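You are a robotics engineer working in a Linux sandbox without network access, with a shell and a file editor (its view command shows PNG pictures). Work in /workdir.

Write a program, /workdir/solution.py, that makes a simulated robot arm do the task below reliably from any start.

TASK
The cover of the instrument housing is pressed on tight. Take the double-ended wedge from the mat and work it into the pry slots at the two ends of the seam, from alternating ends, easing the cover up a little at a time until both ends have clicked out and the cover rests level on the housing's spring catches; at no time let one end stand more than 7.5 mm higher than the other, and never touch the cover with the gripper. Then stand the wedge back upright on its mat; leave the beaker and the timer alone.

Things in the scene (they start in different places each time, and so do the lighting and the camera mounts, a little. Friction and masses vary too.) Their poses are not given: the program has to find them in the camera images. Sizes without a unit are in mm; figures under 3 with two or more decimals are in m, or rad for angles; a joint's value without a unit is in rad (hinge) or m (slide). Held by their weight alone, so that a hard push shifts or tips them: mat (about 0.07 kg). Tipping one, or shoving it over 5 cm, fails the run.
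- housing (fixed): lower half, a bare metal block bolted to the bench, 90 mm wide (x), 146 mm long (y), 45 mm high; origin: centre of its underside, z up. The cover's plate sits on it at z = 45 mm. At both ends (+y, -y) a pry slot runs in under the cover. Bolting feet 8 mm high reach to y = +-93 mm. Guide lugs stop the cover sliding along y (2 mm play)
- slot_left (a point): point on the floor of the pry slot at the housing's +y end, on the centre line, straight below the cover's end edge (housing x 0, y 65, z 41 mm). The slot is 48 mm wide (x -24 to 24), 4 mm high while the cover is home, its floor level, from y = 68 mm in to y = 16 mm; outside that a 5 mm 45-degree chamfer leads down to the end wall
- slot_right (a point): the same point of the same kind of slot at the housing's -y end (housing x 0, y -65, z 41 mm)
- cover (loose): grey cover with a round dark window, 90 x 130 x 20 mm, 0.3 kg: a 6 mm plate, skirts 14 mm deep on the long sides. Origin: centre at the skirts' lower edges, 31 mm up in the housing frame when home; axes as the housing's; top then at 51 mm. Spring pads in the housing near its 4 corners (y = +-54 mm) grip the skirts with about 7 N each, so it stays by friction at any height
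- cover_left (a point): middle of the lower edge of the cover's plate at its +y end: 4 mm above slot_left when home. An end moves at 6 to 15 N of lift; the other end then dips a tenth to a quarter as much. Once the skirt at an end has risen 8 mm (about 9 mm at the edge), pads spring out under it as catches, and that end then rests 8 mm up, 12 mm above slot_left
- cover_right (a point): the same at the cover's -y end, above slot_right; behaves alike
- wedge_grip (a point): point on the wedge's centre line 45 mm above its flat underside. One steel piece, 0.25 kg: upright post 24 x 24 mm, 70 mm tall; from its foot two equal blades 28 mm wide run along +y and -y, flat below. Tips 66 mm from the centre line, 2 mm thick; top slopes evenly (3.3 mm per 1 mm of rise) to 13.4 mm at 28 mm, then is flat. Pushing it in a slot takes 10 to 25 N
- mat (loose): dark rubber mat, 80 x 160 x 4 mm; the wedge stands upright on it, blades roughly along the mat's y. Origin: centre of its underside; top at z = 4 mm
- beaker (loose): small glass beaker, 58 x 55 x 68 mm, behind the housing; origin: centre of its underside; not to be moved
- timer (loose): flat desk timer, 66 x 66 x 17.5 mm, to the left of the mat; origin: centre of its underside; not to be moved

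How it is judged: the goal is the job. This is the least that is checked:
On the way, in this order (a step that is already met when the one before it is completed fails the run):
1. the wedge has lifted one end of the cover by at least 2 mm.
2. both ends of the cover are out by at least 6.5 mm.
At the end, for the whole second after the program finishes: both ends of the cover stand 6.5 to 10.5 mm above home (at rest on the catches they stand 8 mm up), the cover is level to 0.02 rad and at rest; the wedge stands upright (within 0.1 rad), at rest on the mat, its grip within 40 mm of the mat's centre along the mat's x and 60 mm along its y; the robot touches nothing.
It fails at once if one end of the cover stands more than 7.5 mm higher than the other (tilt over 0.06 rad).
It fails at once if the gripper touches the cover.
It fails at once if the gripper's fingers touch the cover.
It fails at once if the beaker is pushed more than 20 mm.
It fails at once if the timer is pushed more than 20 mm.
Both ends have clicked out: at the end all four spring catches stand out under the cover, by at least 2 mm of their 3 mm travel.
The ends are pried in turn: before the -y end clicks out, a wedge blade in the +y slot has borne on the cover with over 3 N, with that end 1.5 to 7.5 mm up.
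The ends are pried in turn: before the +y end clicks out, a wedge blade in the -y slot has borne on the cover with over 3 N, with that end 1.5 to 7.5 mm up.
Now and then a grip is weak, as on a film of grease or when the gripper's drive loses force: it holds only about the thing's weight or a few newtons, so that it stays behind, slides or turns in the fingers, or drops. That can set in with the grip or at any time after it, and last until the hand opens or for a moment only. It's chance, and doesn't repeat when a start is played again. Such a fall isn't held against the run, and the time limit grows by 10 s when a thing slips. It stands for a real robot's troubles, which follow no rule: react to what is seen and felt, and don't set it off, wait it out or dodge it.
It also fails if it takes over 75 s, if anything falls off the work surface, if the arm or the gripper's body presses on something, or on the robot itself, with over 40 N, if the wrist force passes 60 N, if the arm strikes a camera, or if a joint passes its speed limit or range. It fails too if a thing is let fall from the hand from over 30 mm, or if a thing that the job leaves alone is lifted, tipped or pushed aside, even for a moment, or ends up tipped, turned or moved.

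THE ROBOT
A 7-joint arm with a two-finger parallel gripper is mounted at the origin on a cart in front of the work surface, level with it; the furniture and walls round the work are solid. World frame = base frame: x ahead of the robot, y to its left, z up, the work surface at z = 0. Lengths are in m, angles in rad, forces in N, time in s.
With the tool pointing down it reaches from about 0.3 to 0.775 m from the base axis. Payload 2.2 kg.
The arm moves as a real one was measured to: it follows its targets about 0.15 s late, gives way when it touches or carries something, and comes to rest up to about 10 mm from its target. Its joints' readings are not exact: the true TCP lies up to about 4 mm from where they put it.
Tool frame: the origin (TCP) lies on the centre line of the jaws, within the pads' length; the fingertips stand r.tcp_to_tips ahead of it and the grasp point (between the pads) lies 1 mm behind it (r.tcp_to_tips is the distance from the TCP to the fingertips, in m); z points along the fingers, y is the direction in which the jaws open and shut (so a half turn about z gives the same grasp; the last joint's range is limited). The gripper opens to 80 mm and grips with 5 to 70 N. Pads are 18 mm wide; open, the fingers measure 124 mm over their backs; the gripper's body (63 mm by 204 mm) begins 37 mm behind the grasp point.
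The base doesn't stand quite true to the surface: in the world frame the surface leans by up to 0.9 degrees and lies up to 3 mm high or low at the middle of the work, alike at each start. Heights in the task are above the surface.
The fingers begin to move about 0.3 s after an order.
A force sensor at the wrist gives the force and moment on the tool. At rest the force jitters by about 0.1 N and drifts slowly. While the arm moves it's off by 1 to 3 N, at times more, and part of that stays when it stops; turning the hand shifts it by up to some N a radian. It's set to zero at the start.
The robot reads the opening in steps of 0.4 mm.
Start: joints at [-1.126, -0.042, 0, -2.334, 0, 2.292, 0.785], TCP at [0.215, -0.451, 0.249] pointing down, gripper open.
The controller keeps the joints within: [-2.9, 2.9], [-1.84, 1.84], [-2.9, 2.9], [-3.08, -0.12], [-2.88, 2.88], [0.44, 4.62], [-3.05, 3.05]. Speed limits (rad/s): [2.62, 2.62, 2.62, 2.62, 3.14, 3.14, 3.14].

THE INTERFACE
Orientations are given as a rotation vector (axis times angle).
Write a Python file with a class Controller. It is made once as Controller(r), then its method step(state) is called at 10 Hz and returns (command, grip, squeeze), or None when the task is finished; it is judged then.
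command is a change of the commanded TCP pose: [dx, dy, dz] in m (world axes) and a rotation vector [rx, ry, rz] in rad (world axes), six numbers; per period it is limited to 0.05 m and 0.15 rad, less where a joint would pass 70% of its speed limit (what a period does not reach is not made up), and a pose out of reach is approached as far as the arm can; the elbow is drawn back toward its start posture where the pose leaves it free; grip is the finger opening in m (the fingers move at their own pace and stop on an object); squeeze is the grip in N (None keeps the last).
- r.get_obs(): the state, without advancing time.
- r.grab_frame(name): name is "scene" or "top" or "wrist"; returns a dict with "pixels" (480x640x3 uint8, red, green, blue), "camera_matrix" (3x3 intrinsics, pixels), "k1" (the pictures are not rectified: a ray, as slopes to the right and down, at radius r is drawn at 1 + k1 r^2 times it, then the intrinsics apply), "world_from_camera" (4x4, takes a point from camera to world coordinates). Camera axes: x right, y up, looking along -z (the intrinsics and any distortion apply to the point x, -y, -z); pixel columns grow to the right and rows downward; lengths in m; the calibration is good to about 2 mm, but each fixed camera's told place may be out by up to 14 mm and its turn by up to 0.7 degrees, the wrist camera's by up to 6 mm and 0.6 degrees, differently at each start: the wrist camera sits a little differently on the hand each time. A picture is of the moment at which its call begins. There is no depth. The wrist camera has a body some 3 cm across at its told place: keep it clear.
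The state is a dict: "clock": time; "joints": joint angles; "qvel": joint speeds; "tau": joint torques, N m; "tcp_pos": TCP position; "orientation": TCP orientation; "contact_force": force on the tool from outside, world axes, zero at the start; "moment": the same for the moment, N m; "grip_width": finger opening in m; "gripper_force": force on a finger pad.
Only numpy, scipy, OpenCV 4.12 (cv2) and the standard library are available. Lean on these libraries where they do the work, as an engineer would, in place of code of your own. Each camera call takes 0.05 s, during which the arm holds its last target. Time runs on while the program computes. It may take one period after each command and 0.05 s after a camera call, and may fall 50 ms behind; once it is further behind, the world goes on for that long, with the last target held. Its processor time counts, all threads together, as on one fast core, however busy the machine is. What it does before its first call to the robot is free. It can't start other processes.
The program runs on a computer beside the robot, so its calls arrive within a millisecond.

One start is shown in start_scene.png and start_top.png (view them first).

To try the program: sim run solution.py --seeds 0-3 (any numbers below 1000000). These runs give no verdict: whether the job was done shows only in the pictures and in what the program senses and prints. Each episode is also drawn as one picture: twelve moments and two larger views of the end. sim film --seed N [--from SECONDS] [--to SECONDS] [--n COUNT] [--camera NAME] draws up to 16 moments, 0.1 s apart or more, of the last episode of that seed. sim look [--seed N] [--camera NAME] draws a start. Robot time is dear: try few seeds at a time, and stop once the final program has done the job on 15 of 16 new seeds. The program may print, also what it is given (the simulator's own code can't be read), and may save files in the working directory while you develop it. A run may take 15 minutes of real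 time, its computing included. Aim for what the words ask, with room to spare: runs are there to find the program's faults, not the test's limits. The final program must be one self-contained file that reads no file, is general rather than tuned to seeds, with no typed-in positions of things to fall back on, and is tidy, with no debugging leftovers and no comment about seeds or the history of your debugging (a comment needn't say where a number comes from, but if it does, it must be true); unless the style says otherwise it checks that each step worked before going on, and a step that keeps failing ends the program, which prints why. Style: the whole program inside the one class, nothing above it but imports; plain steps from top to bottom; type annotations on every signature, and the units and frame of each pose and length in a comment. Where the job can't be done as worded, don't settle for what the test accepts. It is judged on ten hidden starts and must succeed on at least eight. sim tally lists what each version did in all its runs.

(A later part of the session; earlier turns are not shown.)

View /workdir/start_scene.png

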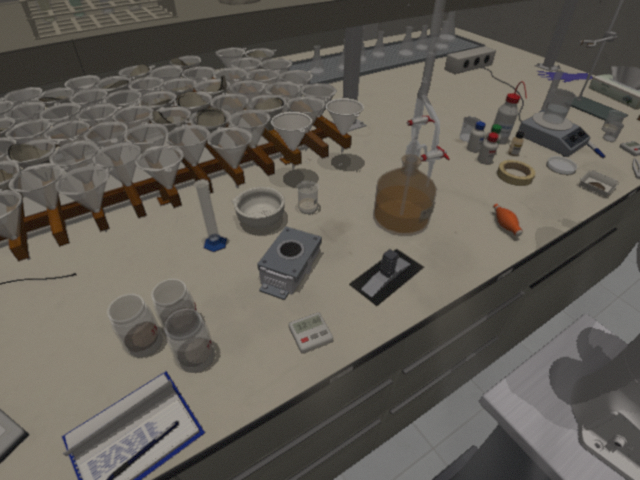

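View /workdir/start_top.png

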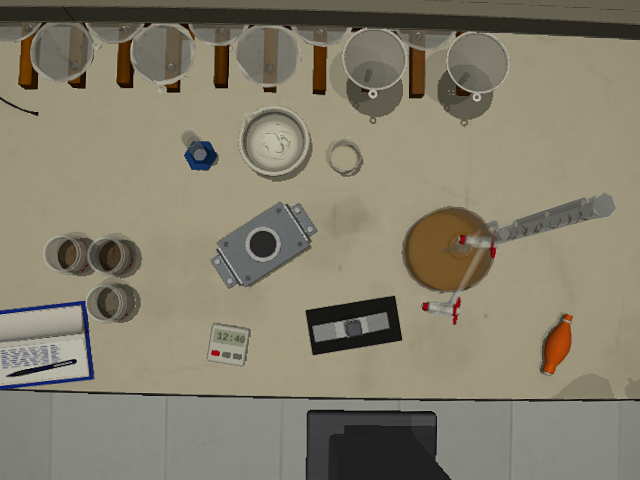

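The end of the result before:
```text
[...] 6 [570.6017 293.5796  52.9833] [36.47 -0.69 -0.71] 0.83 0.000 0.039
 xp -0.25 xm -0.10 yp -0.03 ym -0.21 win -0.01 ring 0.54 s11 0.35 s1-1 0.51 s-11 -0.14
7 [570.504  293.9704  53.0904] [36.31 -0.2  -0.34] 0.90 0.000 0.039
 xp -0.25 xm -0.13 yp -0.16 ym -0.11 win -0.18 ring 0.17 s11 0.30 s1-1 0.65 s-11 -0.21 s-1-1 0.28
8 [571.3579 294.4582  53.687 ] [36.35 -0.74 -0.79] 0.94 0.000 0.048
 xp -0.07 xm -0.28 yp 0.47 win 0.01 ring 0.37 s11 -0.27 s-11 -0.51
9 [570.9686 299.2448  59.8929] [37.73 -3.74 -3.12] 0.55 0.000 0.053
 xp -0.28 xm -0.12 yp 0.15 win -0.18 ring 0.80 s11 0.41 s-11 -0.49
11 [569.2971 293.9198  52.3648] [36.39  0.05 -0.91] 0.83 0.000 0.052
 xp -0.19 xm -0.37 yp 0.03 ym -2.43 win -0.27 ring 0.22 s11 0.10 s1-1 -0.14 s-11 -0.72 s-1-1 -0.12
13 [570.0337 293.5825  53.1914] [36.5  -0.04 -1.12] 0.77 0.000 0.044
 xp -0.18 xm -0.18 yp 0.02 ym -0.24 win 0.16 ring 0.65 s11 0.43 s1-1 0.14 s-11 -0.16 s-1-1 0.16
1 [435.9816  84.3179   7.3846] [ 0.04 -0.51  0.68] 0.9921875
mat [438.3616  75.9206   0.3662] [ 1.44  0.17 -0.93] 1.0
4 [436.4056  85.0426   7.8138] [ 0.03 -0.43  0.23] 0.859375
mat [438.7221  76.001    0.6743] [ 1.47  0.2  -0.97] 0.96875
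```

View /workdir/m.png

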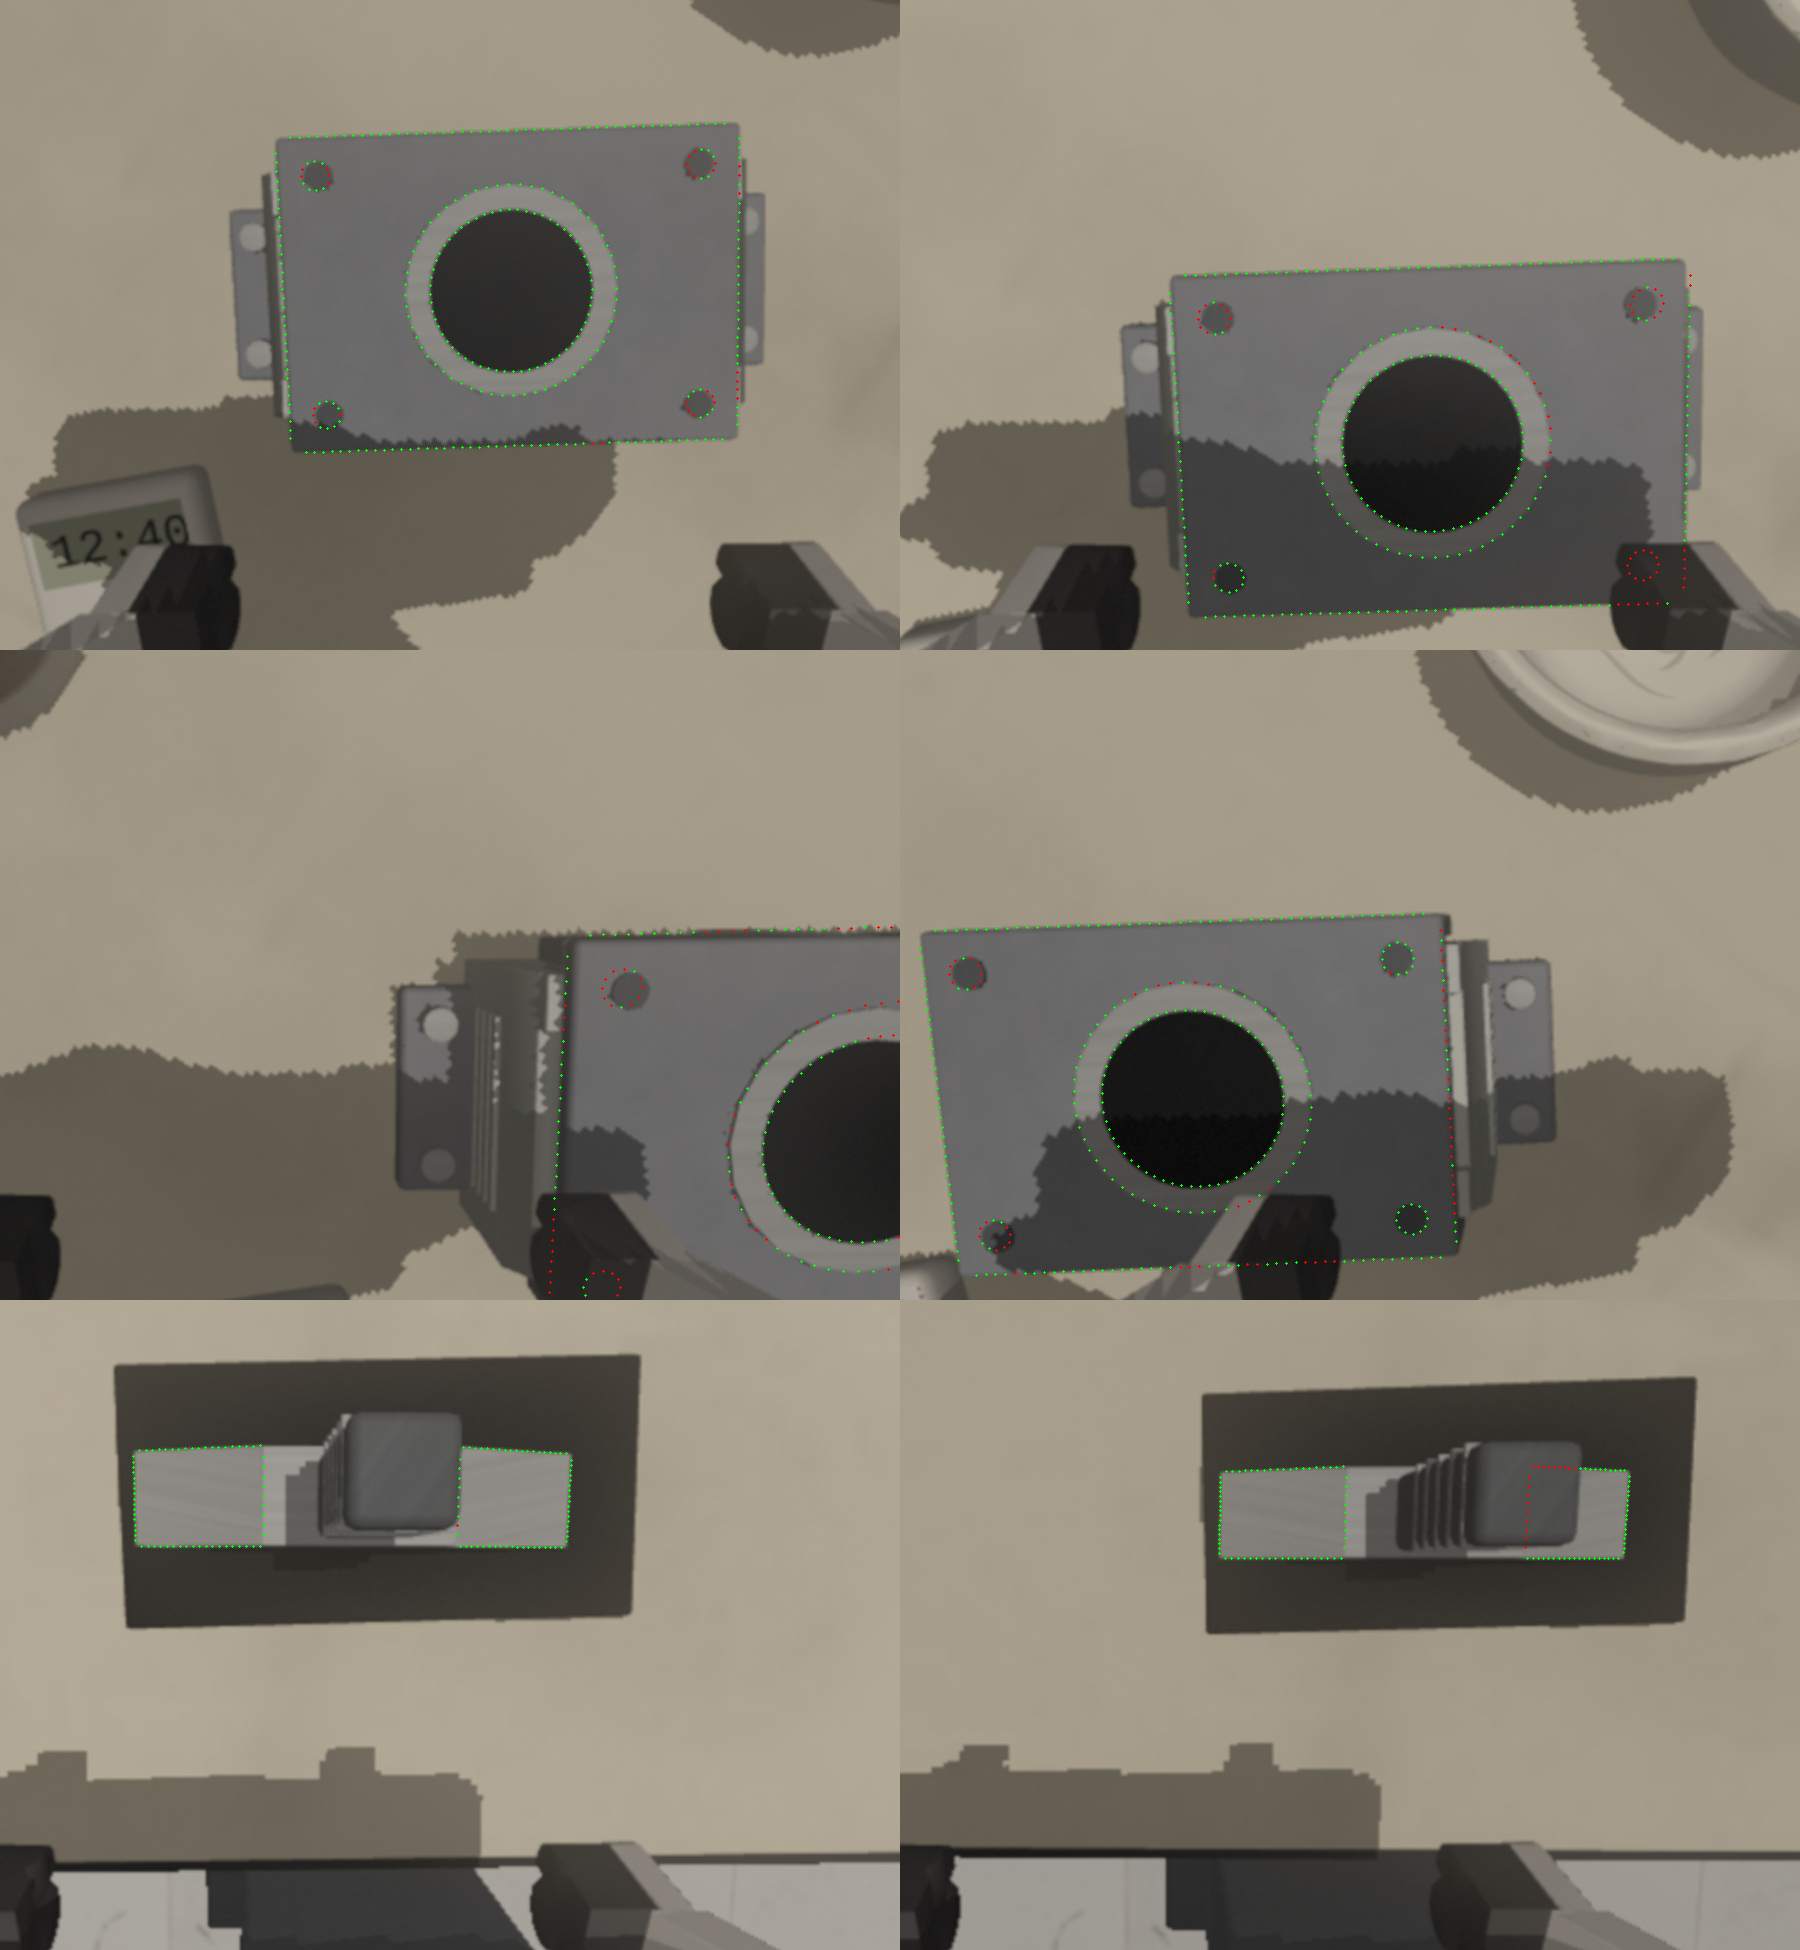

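```bash
cd /workdir; cat > dev/t3.py <<'E'
from dev.u import *; from dev.vis import V; import time
from scipy.optimize import least_squares
cv2.setNumThreads(1)
v=V(); log,fr=pickle.load(open('data/p1.pkl','rb'))
for l in log[:32]: print('%.2f'%l['clock'],l['joints'].round(2),l['qvel'].round(2))
def model(g):
    P=[v.line((45,-62,-1),(45,62,-1)),v.line((-45,-62,-1),(-45,62,-1)),v.line((-42,65,-1),(42,65,-1)),v.line((-42,-65,-1),(42,-65,-1))]
    P=[p*[1-g[8]/45,1-g[9]/65,1] for p in P]
    P+=[v.circle((0,0,g[1]),g[0],60),v.circle((0,0,g[3]),g[2],60)]
    return np.concatenate(P+[v.circle((g[4]*a,g[5]*b,g[6]),g[7],12) for a in(1,-1) for b in (1,-1)])
g=np.array([23,.5,30,.5,34,53.5,.3,4,0,0.]); T0=v.pose((.5705,.2938,.0525),np.radians(36.4))
ids=[5,6,7,8,11,13]; D=[]
for i in ids:
    d={}; v.fit(fr[i],T0,model(g),[.003]*3+[.01]*3,(6,3,2),d); D.append(d)
def res(x):
    m=model(x[:10])[:,0]; r=[]
    for k,(i,d) in enumerate(zip(ids,D)):
        f=dict(fr[i]); f['world_from_camera']=f['world_from_camera']@v.twist(x[16:22]*1e-3)@v.twist(x[22+6*k:28+6*k]*1e-3)
        r.append(((v.project(f,T0@v.twist(x[10:16]*1e-3),m)-d['q'])*d['n']).sum(1)[d['ok']]/.3)
    return np.concatenate(r+[x[16:22]/[3,3,3,5,5,5],x[22:]/np.tile([.1,.1,.1,.3,.3,.3],6),(x[[1,3,6]]-.5)/.2,x[8:10]/.3])
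s=least_squares(res,np.r_[g,np.zeros(12+36)],loss='soft_l1'); print(s.x[:10],s.x[10:16],s.x[16:22],s.x[22:].reshape(-1,6),sep='\n')
f=fr[0]; t=time.process_time()
M,a=v.search(f,v.rect(40,80,4),(.55,.15,0),(.32,.45),np.radians(np.arange(-45,46,3)),.003); print(time.process_time()-t)
E
python3 -m dev.t3
```

```text
0.00 [-1.13 -0.04  0.   -2.34  0.    2.29  0.79] [-0. -0.  0.  0.  0.  0.  0.]
0.15 [-1.13 -0.04  0.   -2.34 -0.    2.29  0.79] [-0.  0. -0. -0. -0. -0.  0.]
0.25 [-1.13 -0.04  0.   -2.34 -0.    2.29  0.79] [ 0.01 -0.    0.02 -0.03 -0.    0.    0.  ]
0.35 [-1.12 -0.04  0.01 -2.34  0.    2.29  0.79] [ 0.07 -0.02  0.08 -0.1   0.   -0.   -0.  ]
0.45 [-1.11 -0.05  0.02 -2.36  0.    2.29  0.79] [ 0.14 -0.15  0.13 -0.23  0.    0.   -0.  ]
0.55 [-1.09 -0.07  0.03 -2.39 -0.    2.29  0.78] [ 0.2  -0.3   0.17 -0.35  0.   -0.   -0.04]
0.65 [-1.07 -0.11  0.05 -2.43 -0.    2.29  0.78] [ 0.25 -0.42  0.19 -0.44  0.    0.   -0.07]
0.75 [-1.04 -0.16  0.07 -2.48  0.    2.29  0.77] [ 0.3  -0.48  0.22 -0.49  0.05 -0.   -0.09]
0.85 [-1.01 -0.21  0.09 -2.53  0.01  2.29  0.76] [ 0.36 -0.49  0.23 -0.49  0.11 -0.   -0.11]
0.95 [-0.97 -0.25  0.12 -2.57  0.02  2.29  0.75] [ 0.41 -0.48  0.24 -0.46  0.15  0.   -0.1 ]
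1.05 [-0.93 -0.3   0.14 -2.62  0.04  2.29  0.74] [ 0.45 -0.44  0.24 -0.4   0.17  0.   -0.09]
1.15 [-0.88 -0.34  0.17 -2.65  0.06  2.29  0.73] [ 0.48 -0.38  0.23 -0.34  0.18 -0.   -0.06]
1.25 [-0.83 -0.38  0.19 -2.68  0.07  2.29  0.73] [ 0.48 -0.33  0.21 -0.27  0.16 -0.   -0.04]
1.35 [-0.79 -0.41  0.21 -2.71  0.09  2.29  0.72] [ 0.46 -0.25  0.17 -0.2   0.14 -0.   -0.02]
1.45 [-0.74 -0.43  0.22 -2.72  0.1   2.29  0.72] [ 0.42 -0.18  0.13 -0.14  0.11 -0.   -0.  ]
1.55 [-0.7  -0.44  0.23 -2.73  0.11  2.29  0.72] [ 0.35 -0.12  0.07 -0.08  0.06 -0.   -0.  ]
1.65 [-0.67 -0.45  0.24 -2.74  0.11  2.29  0.72] [ 0.26 -0.06  0.   -0.05  0.01  0.   -0.  ]
1.75 [-0.66 -0.45  0.24 -2.74  0.11  2.29  0.72] [ 0.12 -0.02 -0.   -0.02  0.   -0.   -0.  ]
1.85 [-0.65 -0.46  0.24 -2.75  0.11  2.29  0.72] [ 0.08 -0.   -0.   -0.03 -0.    0.   -0.01]
1.95 [-0.63 -0.46  0.24 -2.75  0.12  2.29  0.72] [ 0.19 -0.03  0.   -0.08  0.04  0.   -0.  ]
2.05 [-0.61 -0.46  0.24 -2.76  0.12  2.29  0.72] [ 0.36 -0.07  0.   -0.14  0.11  0.    0.  ]
2.15 [-0.56 -0.47  0.24 -2.78  0.14  2.29  0.72] [ 0.46 -0.13  0.07 -0.18  0.17 -0.   -0.  ]
2.25 [-0.52 -0.49  0.25 -2.8   0.16  2.29  0.72] [ 0.5  -0.16  0.17 -0.21  0.22  0.06  0.06]
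2.35 [-0.46 -0.5   0.27 -2.82  0.18  2.31  0.73] [ 0.54 -0.15  0.24 -0.23  0.23  0.15  0.14]
2.45 [-0.41 -0.52  0.3  -2.84  0.2   2.32  0.75] [ 0.56 -0.1   0.28 -0.2   0.25  0.22  0.17]
2.55 [-0.35 -0.52  0.33 -2.86  0.23  2.35  0.77] [ 0.55 -0.04  0.31 -0.16  0.25  0.25  0.18]
2.65 [-0.3  -0.52  0.36 -2.87  0.25  2.37  0.79] [ 0.52  0.    0.32 -0.11  0.23  0.26  0.19]
2.75 [-0.25 -0.52  0.39 -2.88  0.27  2.4   0.81] [ 0.46  0.    0.33 -0.08  0.2   0.25  0.19]
2.85 [-0.21 -0.52  0.43 -2.89  0.29  2.42  0.82] [ 0.39  0.03  0.32 -0.03  0.14  0.24  0.19]
2.95 [-0.17 -0.52  0.46 -2.89  0.3   2.45  0.84] [ 0.31  0.11  0.27 -0.    0.08  0.25  0.17]
3.05 [-0.15 -0.5   0.48 -2.89  0.31  2.47  0.86] [ 0.22  0.15  0.2  -0.    0.02  0.24  0.13]
3.15 [-0.13 -0.49  0.49 -2.89  0.31  2.49  0.87] [0.14 0.15 0.11 0.02 0.   0.18 0.09]
[22.8853  1.2325 29.6161  0.9551 34.0287 53.0519  0.0823  4.0359  0.0069 -0.0286]
[  2.8867  -0.1719  -0.2726 -12.1537 -17.3556  -6.896 ]
[ 0.0895 -0.0804 -0.0323 18.7262 -0.9813 -6.9501]
[[-0.1374 -0.1816  0.1194 -0.0883 -0.0966  0.2547]
 [ 0.0402  0.0041 -0.0786 -0.1584  0.6939 -0.1467]
 [ 0.1764  0.0235 -0.0374  0.1056  0.0292 -0.0623]
 [-0.0041 -0.0218  0.0313  0.2611  0.0518  0.0522]
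 [-0.1848  0.0613  0.0529 -0.1295 -0.8731  0.0763]
 [ 0.0558  0.0311 -0.0684  0.0661  0.0166 -0.1601]]
0.8755898280000007
```

```bash
cd /workdir; python3 -c "
from dev.u import *
log,fr=pickle.load(open('data/p1.pkl','rb'))
for l in log[32::2]: print('%.2f'%l['clock'],l['joints'].round(2),l['qvel'].round(2))
" | head -70
```

```text
3.25 [-0.12 -0.47  0.5  -2.89  0.31  2.51  0.87] [0.07 0.1  0.01 0.02 0.   0.1  0.02]
3.45 [-0.12 -0.46  0.5  -2.89  0.31  2.53  0.87] [ 0.    0.15  0.   -0.01  0.    0.23  0.01]
3.65 [-0.12 -0.41  0.5  -2.9   0.31  2.62  0.88] [ 0.    0.34  0.06 -0.11  0.    0.61  0.06]
3.85 [-0.13 -0.32  0.52 -2.92  0.29  2.76  0.91] [-0.17  0.48  0.18 -0.09 -0.27  0.77  0.23]
4.05 [-0.2  -0.22  0.59 -2.93  0.18  2.92  0.98] [-0.68  0.53  0.5  -0.02 -0.84  0.73  0.61]
4.25 [-0.43 -0.12  0.76 -2.93 -0.08  3.04  1.17] [-1.58  0.34  1.19  0.02 -1.57  0.43  1.16]
4.45 [-0.76 -0.08  1.01 -2.92 -0.36  3.09  1.38] [-1.42  0.11  1.14  0.1  -1.05  0.11  0.8 ]
4.65 [-0.9  -0.07  1.12 -2.9  -0.45  3.1   1.45] [-0.15  0.04  0.12  0.03 -0.13  0.01  0.1 ]
4.85 [-0.91 -0.07  1.13 -2.9  -0.46  3.1   1.47] [-0.   -0.   -0.    0.   -0.07 -0.    0.07]
5.05 [-0.91 -0.07  1.13 -2.9  -0.48  3.1   1.48] [ 0.   -0.    0.    0.01 -0.08  0.    0.07]
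5.40 [-0.91 -0.07  1.12 -2.9  -0.5   3.1   1.5 ] [ 0.    0.   -0.02 -0.    0.   -0.    0.  ]
5.60 [-0.86 -0.07  1.08 -2.9  -0.49  3.1   1.5 ] [ 0.62  0.   -0.45  0.02  0.24 -0.   -0.  ]
5.80 [-0.69 -0.07  0.98 -2.89 -0.39  3.1   1.48] [ 0.86 -0.   -0.45  0.05  0.57 -0.02 -0.16]
6.00 [-0.55 -0.07  0.91 -2.87 -0.31  3.07  1.46] [ 0.55 -0.02 -0.27  0.09  0.27 -0.15 -0.  ]
6.20 [-0.47 -0.07  0.87 -2.86 -0.28  3.05  1.46] [ 0.25 -0.03 -0.2   0.03  0.01 -0.07 -0.  ]
6.40 [-0.44 -0.08  0.83 -2.86 -0.28  3.04  1.46] [ 0.14 -0.   -0.16  0.    0.   -0.01  0.  ]
6.60 [-0.41 -0.08  0.8  -2.86 -0.28  3.04  1.46] [ 0.15 -0.   -0.14 -0.   -0.   -0.01 -0.  ]
6.85 [-0.38 -0.08  0.77 -2.86 -0.3   3.04  1.46] [ 0.08 -0.   -0.11  0.02 -0.16 -0.01  0.06]
7.05 [-0.37 -0.07  0.75 -2.84 -0.35  3.03  1.48] [ 0.06  0.04 -0.09  0.19 -0.39 -0.1   0.12]
7.25 [-0.35 -0.04  0.72 -2.79 -0.44  3.01  1.5 ] [ 0.16  0.27 -0.19  0.35 -0.39 -0.14  0.  ]
7.45 [-0.3   0.03  0.68 -2.7  -0.5   2.98  1.48] [ 0.27  0.4  -0.25  0.46 -0.18 -0.16 -0.23]
7.65 [-0.25  0.11  0.63 -2.6  -0.51  2.94  1.4 ] [ 0.26  0.41 -0.2   0.51  0.   -0.17 -0.51]
7.85 [-0.2   0.19  0.6  -2.5  -0.51  2.91  1.3 ] [ 0.21  0.4  -0.13  0.52  0.   -0.18 -0.54]
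8.05 [-0.16  0.26  0.57 -2.4  -0.51  2.87  1.19] [ 0.18  0.34 -0.09  0.47  0.1  -0.17 -0.55]
8.25 [-0.13  0.32  0.56 -2.32 -0.48  2.84  1.08] [ 0.17  0.26 -0.09  0.37  0.16 -0.14 -0.48]
8.45 [-0.1   0.36  0.54 -2.26 -0.45  2.82  1.  ] [ 0.16  0.14 -0.12  0.2   0.16 -0.06 -0.32]
8.65 [-0.06  0.38  0.51 -2.24 -0.41  2.81  0.95] [ 0.16 -0.   -0.15  0.02  0.16  0.   -0.16]
8.85 [-0.03  0.38  0.48 -2.24 -0.38  2.81  0.93] [ 0.16  0.   -0.14  0.02  0.15 -0.   -0.12]
9.05 [-0.    0.38  0.45 -2.23 -0.36  2.81  0.91] [ 0.14  0.01 -0.14  0.02  0.14 -0.   -0.1 ]
9.25 [ 0.03  0.38  0.43 -2.23 -0.33  2.81  0.89] [ 0.14  0.   -0.13  0.01  0.13 -0.   -0.09]
9.50 [ 0.06  0.38  0.4  -2.22 -0.3   2.81  0.87] [ 0.13  0.   -0.13  0.03  0.08  0.   -0.04]
9.70 [ 0.09  0.38  0.36 -2.21 -0.29  2.81  0.87] [ 0.23  0.06 -0.19  0.12  0.04  0.    0.  ]
9.90 [ 0.14  0.41  0.32 -2.17 -0.29  2.81  0.87] [ 0.24  0.25 -0.2   0.26  0.03 -0.   -0.  ]
10.10 [ 0.18  0.46  0.29 -2.12 -0.28  2.81  0.86] [ 0.17  0.2  -0.14  0.22  0.06  0.   -0.03]
10.30 [ 0.21  0.48  0.27 -2.1  -0.26  2.81  0.85] [ 0.1   0.02 -0.09  0.04  0.1   0.   -0.07]
10.50 [ 0.23  0.48  0.25 -2.09 -0.24  2.81  0.84] [ 0.08 -0.   -0.07  0.    0.09 -0.   -0.06]
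10.70 [ 0.24  0.48  0.24 -2.09 -0.23  2.81  0.83] [ 0.08 -0.   -0.07  0.01  0.09  0.   -0.06]
10.95 [ 0.26  0.48  0.22 -2.09 -0.21  2.81  0.81] [ 0.06  0.   -0.05  0.04  0.07 -0.09 -0.06]
11.15 [ 0.28  0.48  0.21 -2.06 -0.19  2.74  0.8 ] [ 0.1   0.   -0.06  0.23  0.1  -0.58 -0.06]
11.35 [ 0.3   0.49  0.2  -2.   -0.17  2.6   0.79] [ 0.13  0.07 -0.08  0.33  0.08 -0.71 -0.04]
11.55 [ 0.32  0.51  0.18 -1.94 -0.16  2.48  0.79] [ 0.11  0.12 -0.08  0.28  0.06 -0.45 -0.03]
11.75 [ 0.34  0.53  0.16 -1.9  -0.15  2.43  0.78] [ 0.07  0.04 -0.07  0.07  0.05 -0.07 -0.03]
11.95 [ 0.35  0.53  0.15 -1.9  -0.14  2.43  0.77] [ 0.06  0.   -0.06  0.01  0.04 -0.01 -0.03]
12.15 [ 0.36  0.53  0.14 -1.9  -0.13  2.43  0.77] [ 0.06  0.   -0.06  0.    0.04  0.   -0.03]
12.40 [ 0.38  0.53  0.13 -1.9  -0.12  2.43  0.76] [ 0.06  0.   -0.02  0.    0.04 -0.    0.  ]
12.60 [ 0.4   0.53  0.13 -1.9  -0.11  2.43  0.76] [ 0.2   0.    0.    0.    0.05 -0.01  0.05]
12.80 [ 0.45  0.53  0.13 -1.9  -0.11  2.43  0.8 ] [ 0.27  0.   -0.   -0.    0.01 -0.01  0.24]
13.00 [ 0.51  0.53  0.13 -1.9  -0.11  2.43  0.85] [ 0.24 -0.   -0.01 -0.    0.   -0.01  0.23]
13.20 [ 0.55  0.53  0.12 -1.9  -0.1   2.43  0.88] [ 0.16  0.   -0.04 -0.    0.01 -0.    0.12]
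13.40 [ 0.56  0.53  0.11 -1.9  -0.1   2.43  0.89] [ 0.04 -0.   -0.06  0.    0.03 -0.    0.  ]
13.60 [ 0.57  0.53  0.1  -1.9  -0.09  2.43  0.89] [ 0.02 -0.   -0.03 -0.    0.02  0.    0.  ]
13.80 [ 0.58  0.53  0.1  -1.9  -0.09  2.43  0.89] [ 0.04 -0.   -0.04  0.    0.03  0.    0.  ]
14.05 [ 0.58  0.53  0.09 -1.9  -0.09  2.43  0.89] [ 0.02  0.   -0.03  0.    0.02 -0.   -0.  ]
14.25 [ 0.59  0.53  0.08 -1.91 -0.08  2.45  0.89] [ 0.04  0.   -0.05 -0.14  0.    0.34  0.  ]
14.45 [ 0.6   0.53  0.07 -1.95 -0.08  2.55  0.89] [ 0.05  0.   -0.07 -0.28 -0.    0.63  0.  ]
14.65 [ 0.61  0.53  0.06 -2.01 -0.08  2.68  0.89] [ 0.06  0.   -0.08 -0.25  0.    0.61  0.01]
14.85 [ 0.63  0.53  0.04 -2.05 -0.08  2.78  0.9 ] [ 0.06 -0.   -0.07 -0.15 -0.    0.37  0.02]
15.05 [ 0.63  0.53  0.03 -2.06 -0.08  2.82  0.9 ] [ 0.03 -0.   -0.03 -0.01 -0.    0.05 -0.  ]
15.25 [ 0.64  0.53  0.03 -2.06 -0.08  2.82  0.9 ] [ 0.01  0.   -0.02 -0.   -0.   -0.    0.  ]
15.45 [ 0.64  0.53  0.02 -2.06 -0.08  2.82  0.9 ] [ 0.01  0.   -0.01 -0.    0.    0.    0.  ]
15.75 [ 0.64  0.53  0.02 -2.06 -0.08  2.82  0.9 ] [-0.   -0.   -0.03 -0.    0.   -0.   -0.  ]
15.95 [ 0.64  0.53  0.01 -2.06 -0.08  2.82  0.9 ] [-0.12 -0.03 -0.05 -0.01  0.01  0.   -0.1 ]
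16.15 [ 0.59  0.52  0.   -2.07 -0.07  2.82  0.85] [-0.31 -0.03 -0.   -0.01  0.09  0.   -0.36]
16.35 [ 0.52  0.51  0.01 -2.07 -0.05  2.82  0.76] [-0.38 -0.03  0.06  0.    0.12  0.   -0.44]
16.55 [ 0.44  0.51  0.02 -2.07 -0.03  2.82  0.68] [-0.41 -0.02  0.09  0.03  0.12  0.   -0.45]
16.75 [ 0.36  0.51  0.04 -2.05 -0.    2.82  0.59] [-0.36  0.    0.08  0.08  0.1  -0.01 -0.39]
16.95 [ 0.3   0.51  0.06 -2.04  0.02  2.81  0.52] [-0.26  0.    0.06  0.1   0.08 -0.11 -0.29]
17.15 [ 0.26  0.51  0.07 -2.02  0.03  2.79  0.48] [-0.13  0.    0.04  0.05  0.05 -0.07 -0.15]
17.35 [ 0.25  0.51  0.07 -2.01  0.03  2.78  0.46] [ 0.    0.02  0.02  0.01  0.01 -0.   -0.01]
17.55 [ 0.25  0.51  0.08 -2.01  0.04  2.78  0.46] [ 0.    0.   -0.    0.    0.01 -0.   -0.01]
```

```bash
cd /workdir; cat > solution.py <<'E'
from collections import deque
from typing import Any, Generator, Sequence

import cv2
import numpy as np
from scipy.optimize import least_squares
from scipy.spatial.transform import Rotation


class Controller:
    Steps = Generator[np.ndarray, None, Any]

    class Failure(Exception):
        pass

    TIP = 0.066
    END = 0.065
    FLOOR = -0.010
    STANDOFF = 0.008
    CARRY = 0.022
    LEAN = 0.14
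    GRIP_HEIGHT = 0.047
    FLIP = np.diag([1.0, -1.0, -1.0, 1.0])

    def __init__(self, r):
        cv2.setNumThreads(1)
        self.r = r
        self.mat_edges = self.rectangle(40, 80, 3.5)
        self.cover_edges = np.concatenate(
            [self.rectangle(45, 65, -1), self.circle((0, 0, 1.2), 22.9, 60), self.circle((0, 0, 1), 29.6, 48)]
            + [self.circle((x, y, 0.1), 4, 14) for x in (34, -34) for y in (53, -53)])
        self.wedge_edges = np.concatenate(
            [self.line((-13, 66 * s, 2), (13, 66 * s, 2), 1.5) for s in (1, -1)]
            + [self.line((-12, 28 * s, 13.4), (12, 28 * s, 13.4), 2.5) for s in (1, -1)]
            + [self.line((x, 65 * s, 2.3), (x, 28 * s, 13.4), 2) for s in (1, -1) for x in (14, -14)])
        self.state = r.get_obs()
        self.goal = self.coords(self.tcp())
        self.sent = self.tcp()
        self.trail = deque([np.r_[self.state["clock"], self.goal]], maxlen=8)
        self.bias = np.zeros(6)
        self.opening, self.squeeze = 0.08, 70.0
        self.tare = np.zeros(3)
        self.held = np.eye(4)
        self.steps = self.run()

    def step(self, state):
        self.state = state
        try:
            return next(self.steps), self.opening, self.squeeze
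        except StopIteration:
            return None
        except self.Failure as why:
            print("Stopped:", why)
            return None

    def run(self):
        top = self.r.grab_frame("top")
        mat, q1 = self.search(top, self.mat_edges, (0.53, 0.2, 0), (0.3, 0.42), np.arange(-0.7, 0.71, 0.07), 0.004)
        cover, q2 = self.search(top, self.cover_edges, (0.53, 0.2, 0.051), (0.3, 0.42), np.arange(-0.9, 0.91, 0.1), 0.004)
        wedge, q3 = self.search(top, self.wedge_edges, mat[:3, 3] + (0, 0, 0.004), (0.11, 0.11), self.yaw(mat) + np.arange(-0.5, 0.51, 0.05), 0.002)
        cover, q4 = self.fit(top, cover, self.cover_edges, (0.004, 0.004, 1e-4, 1e-4, 1e-4, 0.05), (3, 2))
        self.note('top', q1, q2, q3, q4)
        look = wedge @ self.pose((-0.055, 0, 0.1)) @ self.FLIP
        yield from self.move(self.pose((-0.03, 0, 0.08)) @ look, speed=0.28)
        yield from self.move(look)
        yield from self.wait(0.2)
        frame = self.r.grab_frame("wrist")
        seen, q1 = self.search(frame, self.wedge_edges, wedge[:3, 3], (0.11, 0.11), self.yaw(wedge) + np.array([-0.05, 0, 0.05]), 0.0015)
        seen, q2 = self.fit(frame, seen, self.wedge_edges, (0.005,) * 3 + (0.01, 0.005, 0.03), (8, 4, 2))
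        self.note('wedge', q1, q2, seen)
        shift = self.pose(seen[:3, 3] - wedge[:3, 3])
        cover, mat = shift @ cover, shift @ mat
        wedge = self.pose(seen[:3, 3], self.yaw(seen))
        grip = self.pose((0, 0, self.GRIP_HEIGHT), pitch=-self.LEAN) @ self.FLIP
        yield from self.move(wedge @ grip, speed=0.07)
        yield from self.settle(0.0015, 1.0)
        self.opening = 0.0
        yield from self.wait(1.3)
        self.held = np.linalg.inv(self.tcp()) @ seen
        self.note('held0', self.held)
        yield from self.carry(wedge @ self.pose((0, 0, 0.015)))
        frame = self.r.grab_frame("wrist")
        seen, q = self.fit(frame, self.tcp() @ self.held, self.wedge_edges, (0.002, 0.004, 0.002, 0.02, 0.005, 0.03), (16, 8, 4, 2))
        self.held = np.linalg.inv(self.tcp()) @ seen
        self.note('held', q, self.held)
        above = self.pose((0, 0.04, 0.07)) @ wedge
        yield from self.carry(above)
        yield from self.carry(cover @ self.pose((-0.025, 0, self.CARRY)))
        yield from self.wait(0.2)
        frame = self.r.grab_frame("wrist")
        seen, q1 = self.search(frame, self.cover_edges, cover[:3, 3], (0.1, 0.1), self.yaw(cover) + np.array([-0.03, 0, 0.03]), 0.002)
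        home, q2 = self.fit(frame, seen, self.cover_edges, (0.005,) * 3 + (0.02,) * 3, (8, 4, 2))
        self.note('home', q1, q2, home)
        self.home = home
        cover = home
        for side, lift in ((1, 0.004), (-1, 0.0065), (1, 0.0104), (-1, 0.0104)):
            def at(depth, z):
                return home @ self.pose((0, side * (self.END + self.TIP - depth), z))
            yield from self.carry(at(-self.STANDOFF, self.CARRY))
            self.r.grab_frame("wrist")
            yield from self.carry(at(-self.STANDOFF, self.FLOOR - 0.001))
            yield from self.settle(0.001, 1.0)
            self.r.grab_frame("wrist")
            self.tare = self.state["contact_force"]
            self.note('in')
            depth = (lift + 0.002) * 38 / 11.4
            yield from self.carry(at(depth, self.FLOOR - 0.003), speed=0.018, press=3.0)
            yield from self.wait(0.8, press=3.0)
            self.r.grab_frame("wrist")
            self.note('out')
            yield from self.carry(at(-self.STANDOFF, self.FLOOR - 0.003), speed=0.04, press=1.0)
            yield from self.wait(0.2)
            self.note('up')
            yield from self.carry(at(-self.STANDOFF, self.CARRY))
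            yield from self.carry(home @ self.pose((-0.025, 0, self.CARRY)))
            yield from self.wait(0.2)
            frame = self.r.grab_frame("wrist")
            cover, q = self.fit(frame, cover, self.cover_edges, (0.001, 0.002, 0.005, 0.04, 0.01, 0.01), (10, 5, 3, 2))
            rel = np.linalg.inv(home) @ cover
            self.note('cover', q, rel, [1e3 * (rel @ (0, y, 0, 1))[2] for y in (0.065, -0.065)])
        yield from self.carry(above)
        yield from self.carry(wedge @ self.pose((0, 0, 0.012)))
        self.tare = self.state["contact_force"]
        yield from self.carry(wedge @ self.pose((0, 0, -0.003)), speed=0.02, press=3.0)
        yield from self.wait(0.3, press=3.0)
        self.opening = 0.08
        yield from self.wait(1.0, press=0.0)
        yield from self.move(look)

    def note(self, *a):
        pass

    def tcp(self):
        pose = np.eye(4)
        pose[:3, :3] = Rotation.from_rotvec(self.state["orientation"]).as_matrix()
        pose[:3, 3] = self.state["tcp_pos"]
        return pose

    def coords(self, tool):
        return np.r_[tool[:3, 3], Rotation.from_matrix((tool @ self.FLIP)[:3, :3]).as_euler("ZYX")]

    def tick(self, press=None):
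        now = self.state["clock"]
        trail = np.array(self.trail)
        due = np.array([np.interp(now - 0.25, trail[:, 0], column) for column in trail[:, 1:].T])
        self.trail.append(np.r_[now, self.goal])
        error = due - self.coords(self.tcp())
        if press is not None:
            error[2] = max(error[2], 0.0004 * (self.state["contact_force"][2] - self.tare[2] - press))
        limit = np.array([0.004] * 3 + [0.02] * 3)
        error = np.clip(error, -limit, limit)
        self.bias += 0.3 * error
        aim = self.goal + self.bias + 0.5 * error
        tool = self.pose(aim[:3], *aim[3:]) @ self.FLIP
        turn = Rotation.from_matrix(tool[:3, :3] @ self.sent[:3, :3].T).as_rotvec()
        command = np.r_[tool[:3, 3] - self.sent[:3, 3], turn]
        self.sent = tool
        yield command

    def move(self, tool, speed=0.14, press=None):
        start, end = self.goal, self.coords(tool)
        change = end - start
        count = int(10 * max(0.3 + np.linalg.norm(change[:3]) / speed, np.linalg.norm(change[3:]) / 0.6))
        for u in np.linspace(0, 1, count + 1)[1:]:
            self.goal = start + change * u * u * (3 - 2 * u)
            yield from self.tick(press)

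    def carry(self, wedge, speed=0.14, press=None):
        yield from self.move(wedge @ np.linalg.inv(self.held), speed, press)

    def wait(self, seconds, press=None):
        for _ in range(round(10 * seconds)):
            yield from self.tick(press)

    def settle(self, tolerance, seconds):
        for _ in range(round(10 * seconds)):
            yield from self.tick()
            error = self.goal - self.coords(self.tcp())
            if np.abs(error * (1, 1, 1, 0.07, 0.07, 0.07)).max() < tolerance:
                return

    @staticmethod
    def pose(xyz, yaw=0.0, pitch=0.0, roll=0.0):
        pose = np.eye(4)
        pose[:3, :3] = Rotation.from_euler("ZYX", (yaw, pitch, roll)).as_matrix()
        pose[:3, 3] = xyz
        return pose

    @staticmethod
    def yaw(pose):
        return np.arctan2(-pose[0, 1], pose[1, 1])

    @staticmethod
    def line(a, b, step):
        a, b = np.array(a, float), np.array(b, float)
        length = np.linalg.norm(b - a)
        points = np.linspace(a, b, 2 * int(length / step) + 1)[1::2]
        return np.stack([points, points + 0.1 * (b - a) / length], 1) / 1000

    @staticmethod
    def circle(centre, radius, count):
        angle = np.linspace(0, 2 * np.pi, count, endpoint=False)[:, None] + (0, 0.01)
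        return (radius * np.stack([np.cos(angle), np.sin(angle), 0 * angle], -1) + centre) / 1000

    def rectangle(self, x, y, z):
        corners = [(x, y, z), (-x, y, z), (-x, -y, z), (x, -y, z)]
        return np.concatenate([self.line(corners[i - 1], corners[i], 3) for i in range(4)])

    @staticmethod
    def project(frame, pose, points):
        view = np.linalg.inv(frame["world_from_camera"]) @ pose
        local = points @ view[:3, :3].T + view[:3, 3]
        slope = local[..., :2] * (1, -1) / -local[..., 2:]
        slope *= 1 + frame["k1"] * (slope ** 2).sum(-1, keepdims=True)
        matrix = frame["camera_matrix"]
        return slope * matrix.diagonal()[:2] + matrix[:2, 2]

    def search(self, frame, edges, centre, half, yaws, cell):
        xs, ys = (np.arange(-h, h, cell) for h in half)
        plane = np.dstack(np.meshgrid(xs, ys, edges[..., 2].mean()))
        pixels = self.project(frame, self.pose(centre), plane).astype(np.float32)
        grey = cv2.cvtColor(frame["pixels"], cv2.COLOR_RGB2GRAY)
        grey = np.log(cv2.remap(grey, pixels, None, cv2.INTER_LINEAR, borderMode=cv2.BORDER_REPLICATE) + np.float32(15))
        gx, gy = cv2.Sobel(grey, -1, 1, 0), cv2.Sobel(grey, -1, 0, 1)
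        field = np.dstack([gx * gx - gy * gy, 2 * gx * gy]) / (gx * gx + gy * gy + 0.09)[..., None]
        field = cv2.GaussianBlur(field, (0, 0), 0.7)
        best, best_score = np.eye(4), -1.0
        for yaw in yaws:
            turned = edges @ self.pose((0, 0, 0), yaw)[:2, :3].T
            along = turned[:, 1] - turned[:, 0]
            angle = 2 * np.arctan2(along[:, 1], along[:, 0])
            cells = np.rint(turned[:, 0] / cell).astype(int)
            low = cells.min(0)
            template = np.zeros((*(cells.max(0) - low + 1)[::-1], 2), np.float32)
            np.add.at(template, tuple((cells - low).T[::-1]), -np.c_[np.cos(angle), np.sin(angle)] / len(angle))
            _, score, _, place = cv2.minMaxLoc(cv2.matchTemplate(field, template, cv2.TM_CCORR))
            if score > best_score:
                best, best_score = self.pose(np.r_[(place - low) * cell - half, 0] + centre, yaw), score
        return best, best_score

    def fit(self, frame, guess, edges, spread, reaches):
        image = cv2.GaussianBlur(frame["pixels"].astype(np.float32), (0, 0), 0.7)

        def moved(x):
            d = x * spread
            change = np.eye(4)
            change[:3, :3], change[:3, 3] = cv2.Rodrigues(d[3:])[0], d[:3]
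            return guess @ change

        x = np.zeros(6)
        rows = np.arange(len(edges))
        for reach in reaches:
            pixels = self.project(frame, moved(x), edges)
            point, along = pixels[:, 0], pixels[:, 1] - pixels[:, 0]
            along /= np.linalg.norm(along, axis=1, keepdims=True)
            normal = along[:, ::-1] * (1, -1)
            offsets = np.arange(-reach - 1, reach + 1.1, 0.5)
            across = point[:, None] + offsets[:, None] * normal[:, None]
            profile = sum(cv2.remap(image, (across + u * along[:, None]).astype(np.float32), None, cv2.INTER_LINEAR)
                          for u in (-1.5, 0, 1.5)) / 3
            slope = np.linalg.norm(profile[:, 2:] - profile[:, :-2], axis=2) / (profile.mean((1, 2))[:, None] + 15)
            left, middle, right, offsets = slope[:, :-2], slope[:, 1:-1], slope[:, 2:], offsets[2:-2]
            peak = (middle >= left) & (middle > right) & (middle > 0.03)
            k = (peak * np.sqrt(middle) * np.exp(-0.5 * (offsets / reach) ** 2)).argmax(1)
            miss = offsets[k] + 0.25 * ((left - right) / np.minimum(left - 2 * middle + right, -1e-6))[rows, k]
            visible = ((point > 5) & (point < (634, 455))).all(1)
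            found = peak[rows, k] & visible
            jacobian = np.stack([((self.project(frame, moved(x + 1e-3 * e), edges[:, 0]) - point) * normal).sum(1) * 1e3
                                 for e in np.eye(6)], 1)
            a = np.vstack([jacobian[found] * 4 / reach, np.eye(6)])
            b = np.r_[(miss + jacobian @ x)[found] * 4 / reach, np.zeros(6)]
            solved = least_squares(lambda v: a @ v - b, x, lambda v: a, loss="cauchy", max_nfev=12).x
            miss, x = miss - jacobian @ (solved - x), solved
        return moved(x), (found & (abs(miss) < 1)).sum() / max(visible.sum(), 1)
E
cat > dev/tail.py <<'E'


import pickle as _pk, time as _tm, zlib as _zl, traceback as _tb
_Base = Controller
class _R:
    def __init__(s, r, c): s.r, s.c = r, c; s.tcp_to_tips = r.tcp_to_tips
    def get_obs(s): return s.r.get_obs()
    def grab_frame(s, n):
        o = s.r.get_obs(); f = s.r.grab_frame(n); s.c._fr.append(dict(f, obs=o, name=n, held=s.c.held)); return f
class Controller(_Base):
    def __init__(s, r):
        s._fr, s._log, s._notes = [], [], []
        np.set_printoptions(precision=2, suppress=True, linewidth=170)
        super().__init__(_R(r, s))
    def note(s, *a):
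        s._notes.append((s.state['clock'], a))
        f = lambda v: (np.r_[v[:3,3]*1e3, np.degrees(Rotation.from_matrix(v[:3,:3]).as_euler('ZYX'))] if isinstance(v, np.ndarray) and v.shape == (4,4) else v if isinstance(v, str) else np.round(v, 2))
        print('%.1f' % s.state['clock'], 'f%d' % (len(s._fr)-1), *map(f, a))
    def step(s, st):
        try: out = super().step(st)
        except Exception: print(_tb.format_exc()); out = None
        s._log.append(dict(st, goal=s.goal.copy(), bias=s.bias.copy(), held=s.held, home=getattr(s, 'home', None), tare=s.tare, opening=s.opening))
        if out is None or st['clock'] > getattr(s, '_next', 73):
            s._next = st['clock'] + 5
            key = '%04x' % (_zl.crc32(s._fr[0]['world_from_camera'].tobytes()) & 0xffff)
            _pk.dump((s._log, s._fr, s._notes), open('/workdir/data/%s.pkl' % key, 'wb')); print('saved', key, '%.1f' % st['clock'])
        return out
E
cat > dev/go.sh <<'E'
cd /workdir; cat solution.py dev/tail.py $2 > dev/run.py; sim run dev/run.py --seeds $1
E
bash dev/go.sh 2
```

```text
seed 2: ran (55.49 s, 0.29 s of it while the program computed)
  peaks (forces smoothed over 0.04 s; joint_speed as a share of its limit): {'wrist_N': 20.06, 'joint_speed': 0.3}
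  printed:
    0.0 f0 top 0.82 0.57 0.74 0.96
    3.8 f1 wedge 0.68 0.87 [432.4  120.18   6.25  -7.56   2.13  -0.6 ]
    7.4 f1 held0 [ -6.14   0.73  46.51   0.03 -10.09 179.39]
    7.8 f2 held 0.87 [ -5.99   0.7   47.47   0.05  -9.55 179.27]
    9.9 f3 home 0.42 0.62 [562.27 250.64  52.05  16.24  -0.19  -0.14]
    12.7 f5 in
    15.4 f6 out
    16.6 f6 up
    18.6 f7 cover 0.63 [-0.38 -0.8   0.72 -0.02 -1.12  1.16] [ 2.04 -0.6 ]
    21.5 f9 in
    24.7 f10 out
    26.1 f10 up
    28.1 f11 cover 0.65 [-0.1   1.    3.12  0.08 -1.42 -2.34] [0.47 5.78]
    31.0 f13 in
    34.9 f14 out
    36.6 f14 up
    38.6 f15 cover 0.65 [-1.05 -1.56  6.49  0.58 -0.97  1.31] [7.97 5.01]
    41.5 f17 in
    45.4 f18 out
    47.1 f18 up
    49.1 f19 cover 0.66 [-1.31 -1.65  6.65 -0.22 -1.74 -0.58] [5.99 7.3 ]
    saved f8eb 54.2
seed 2 drawn, picture: /workdir/pics/film_3_2.png
1 run
```

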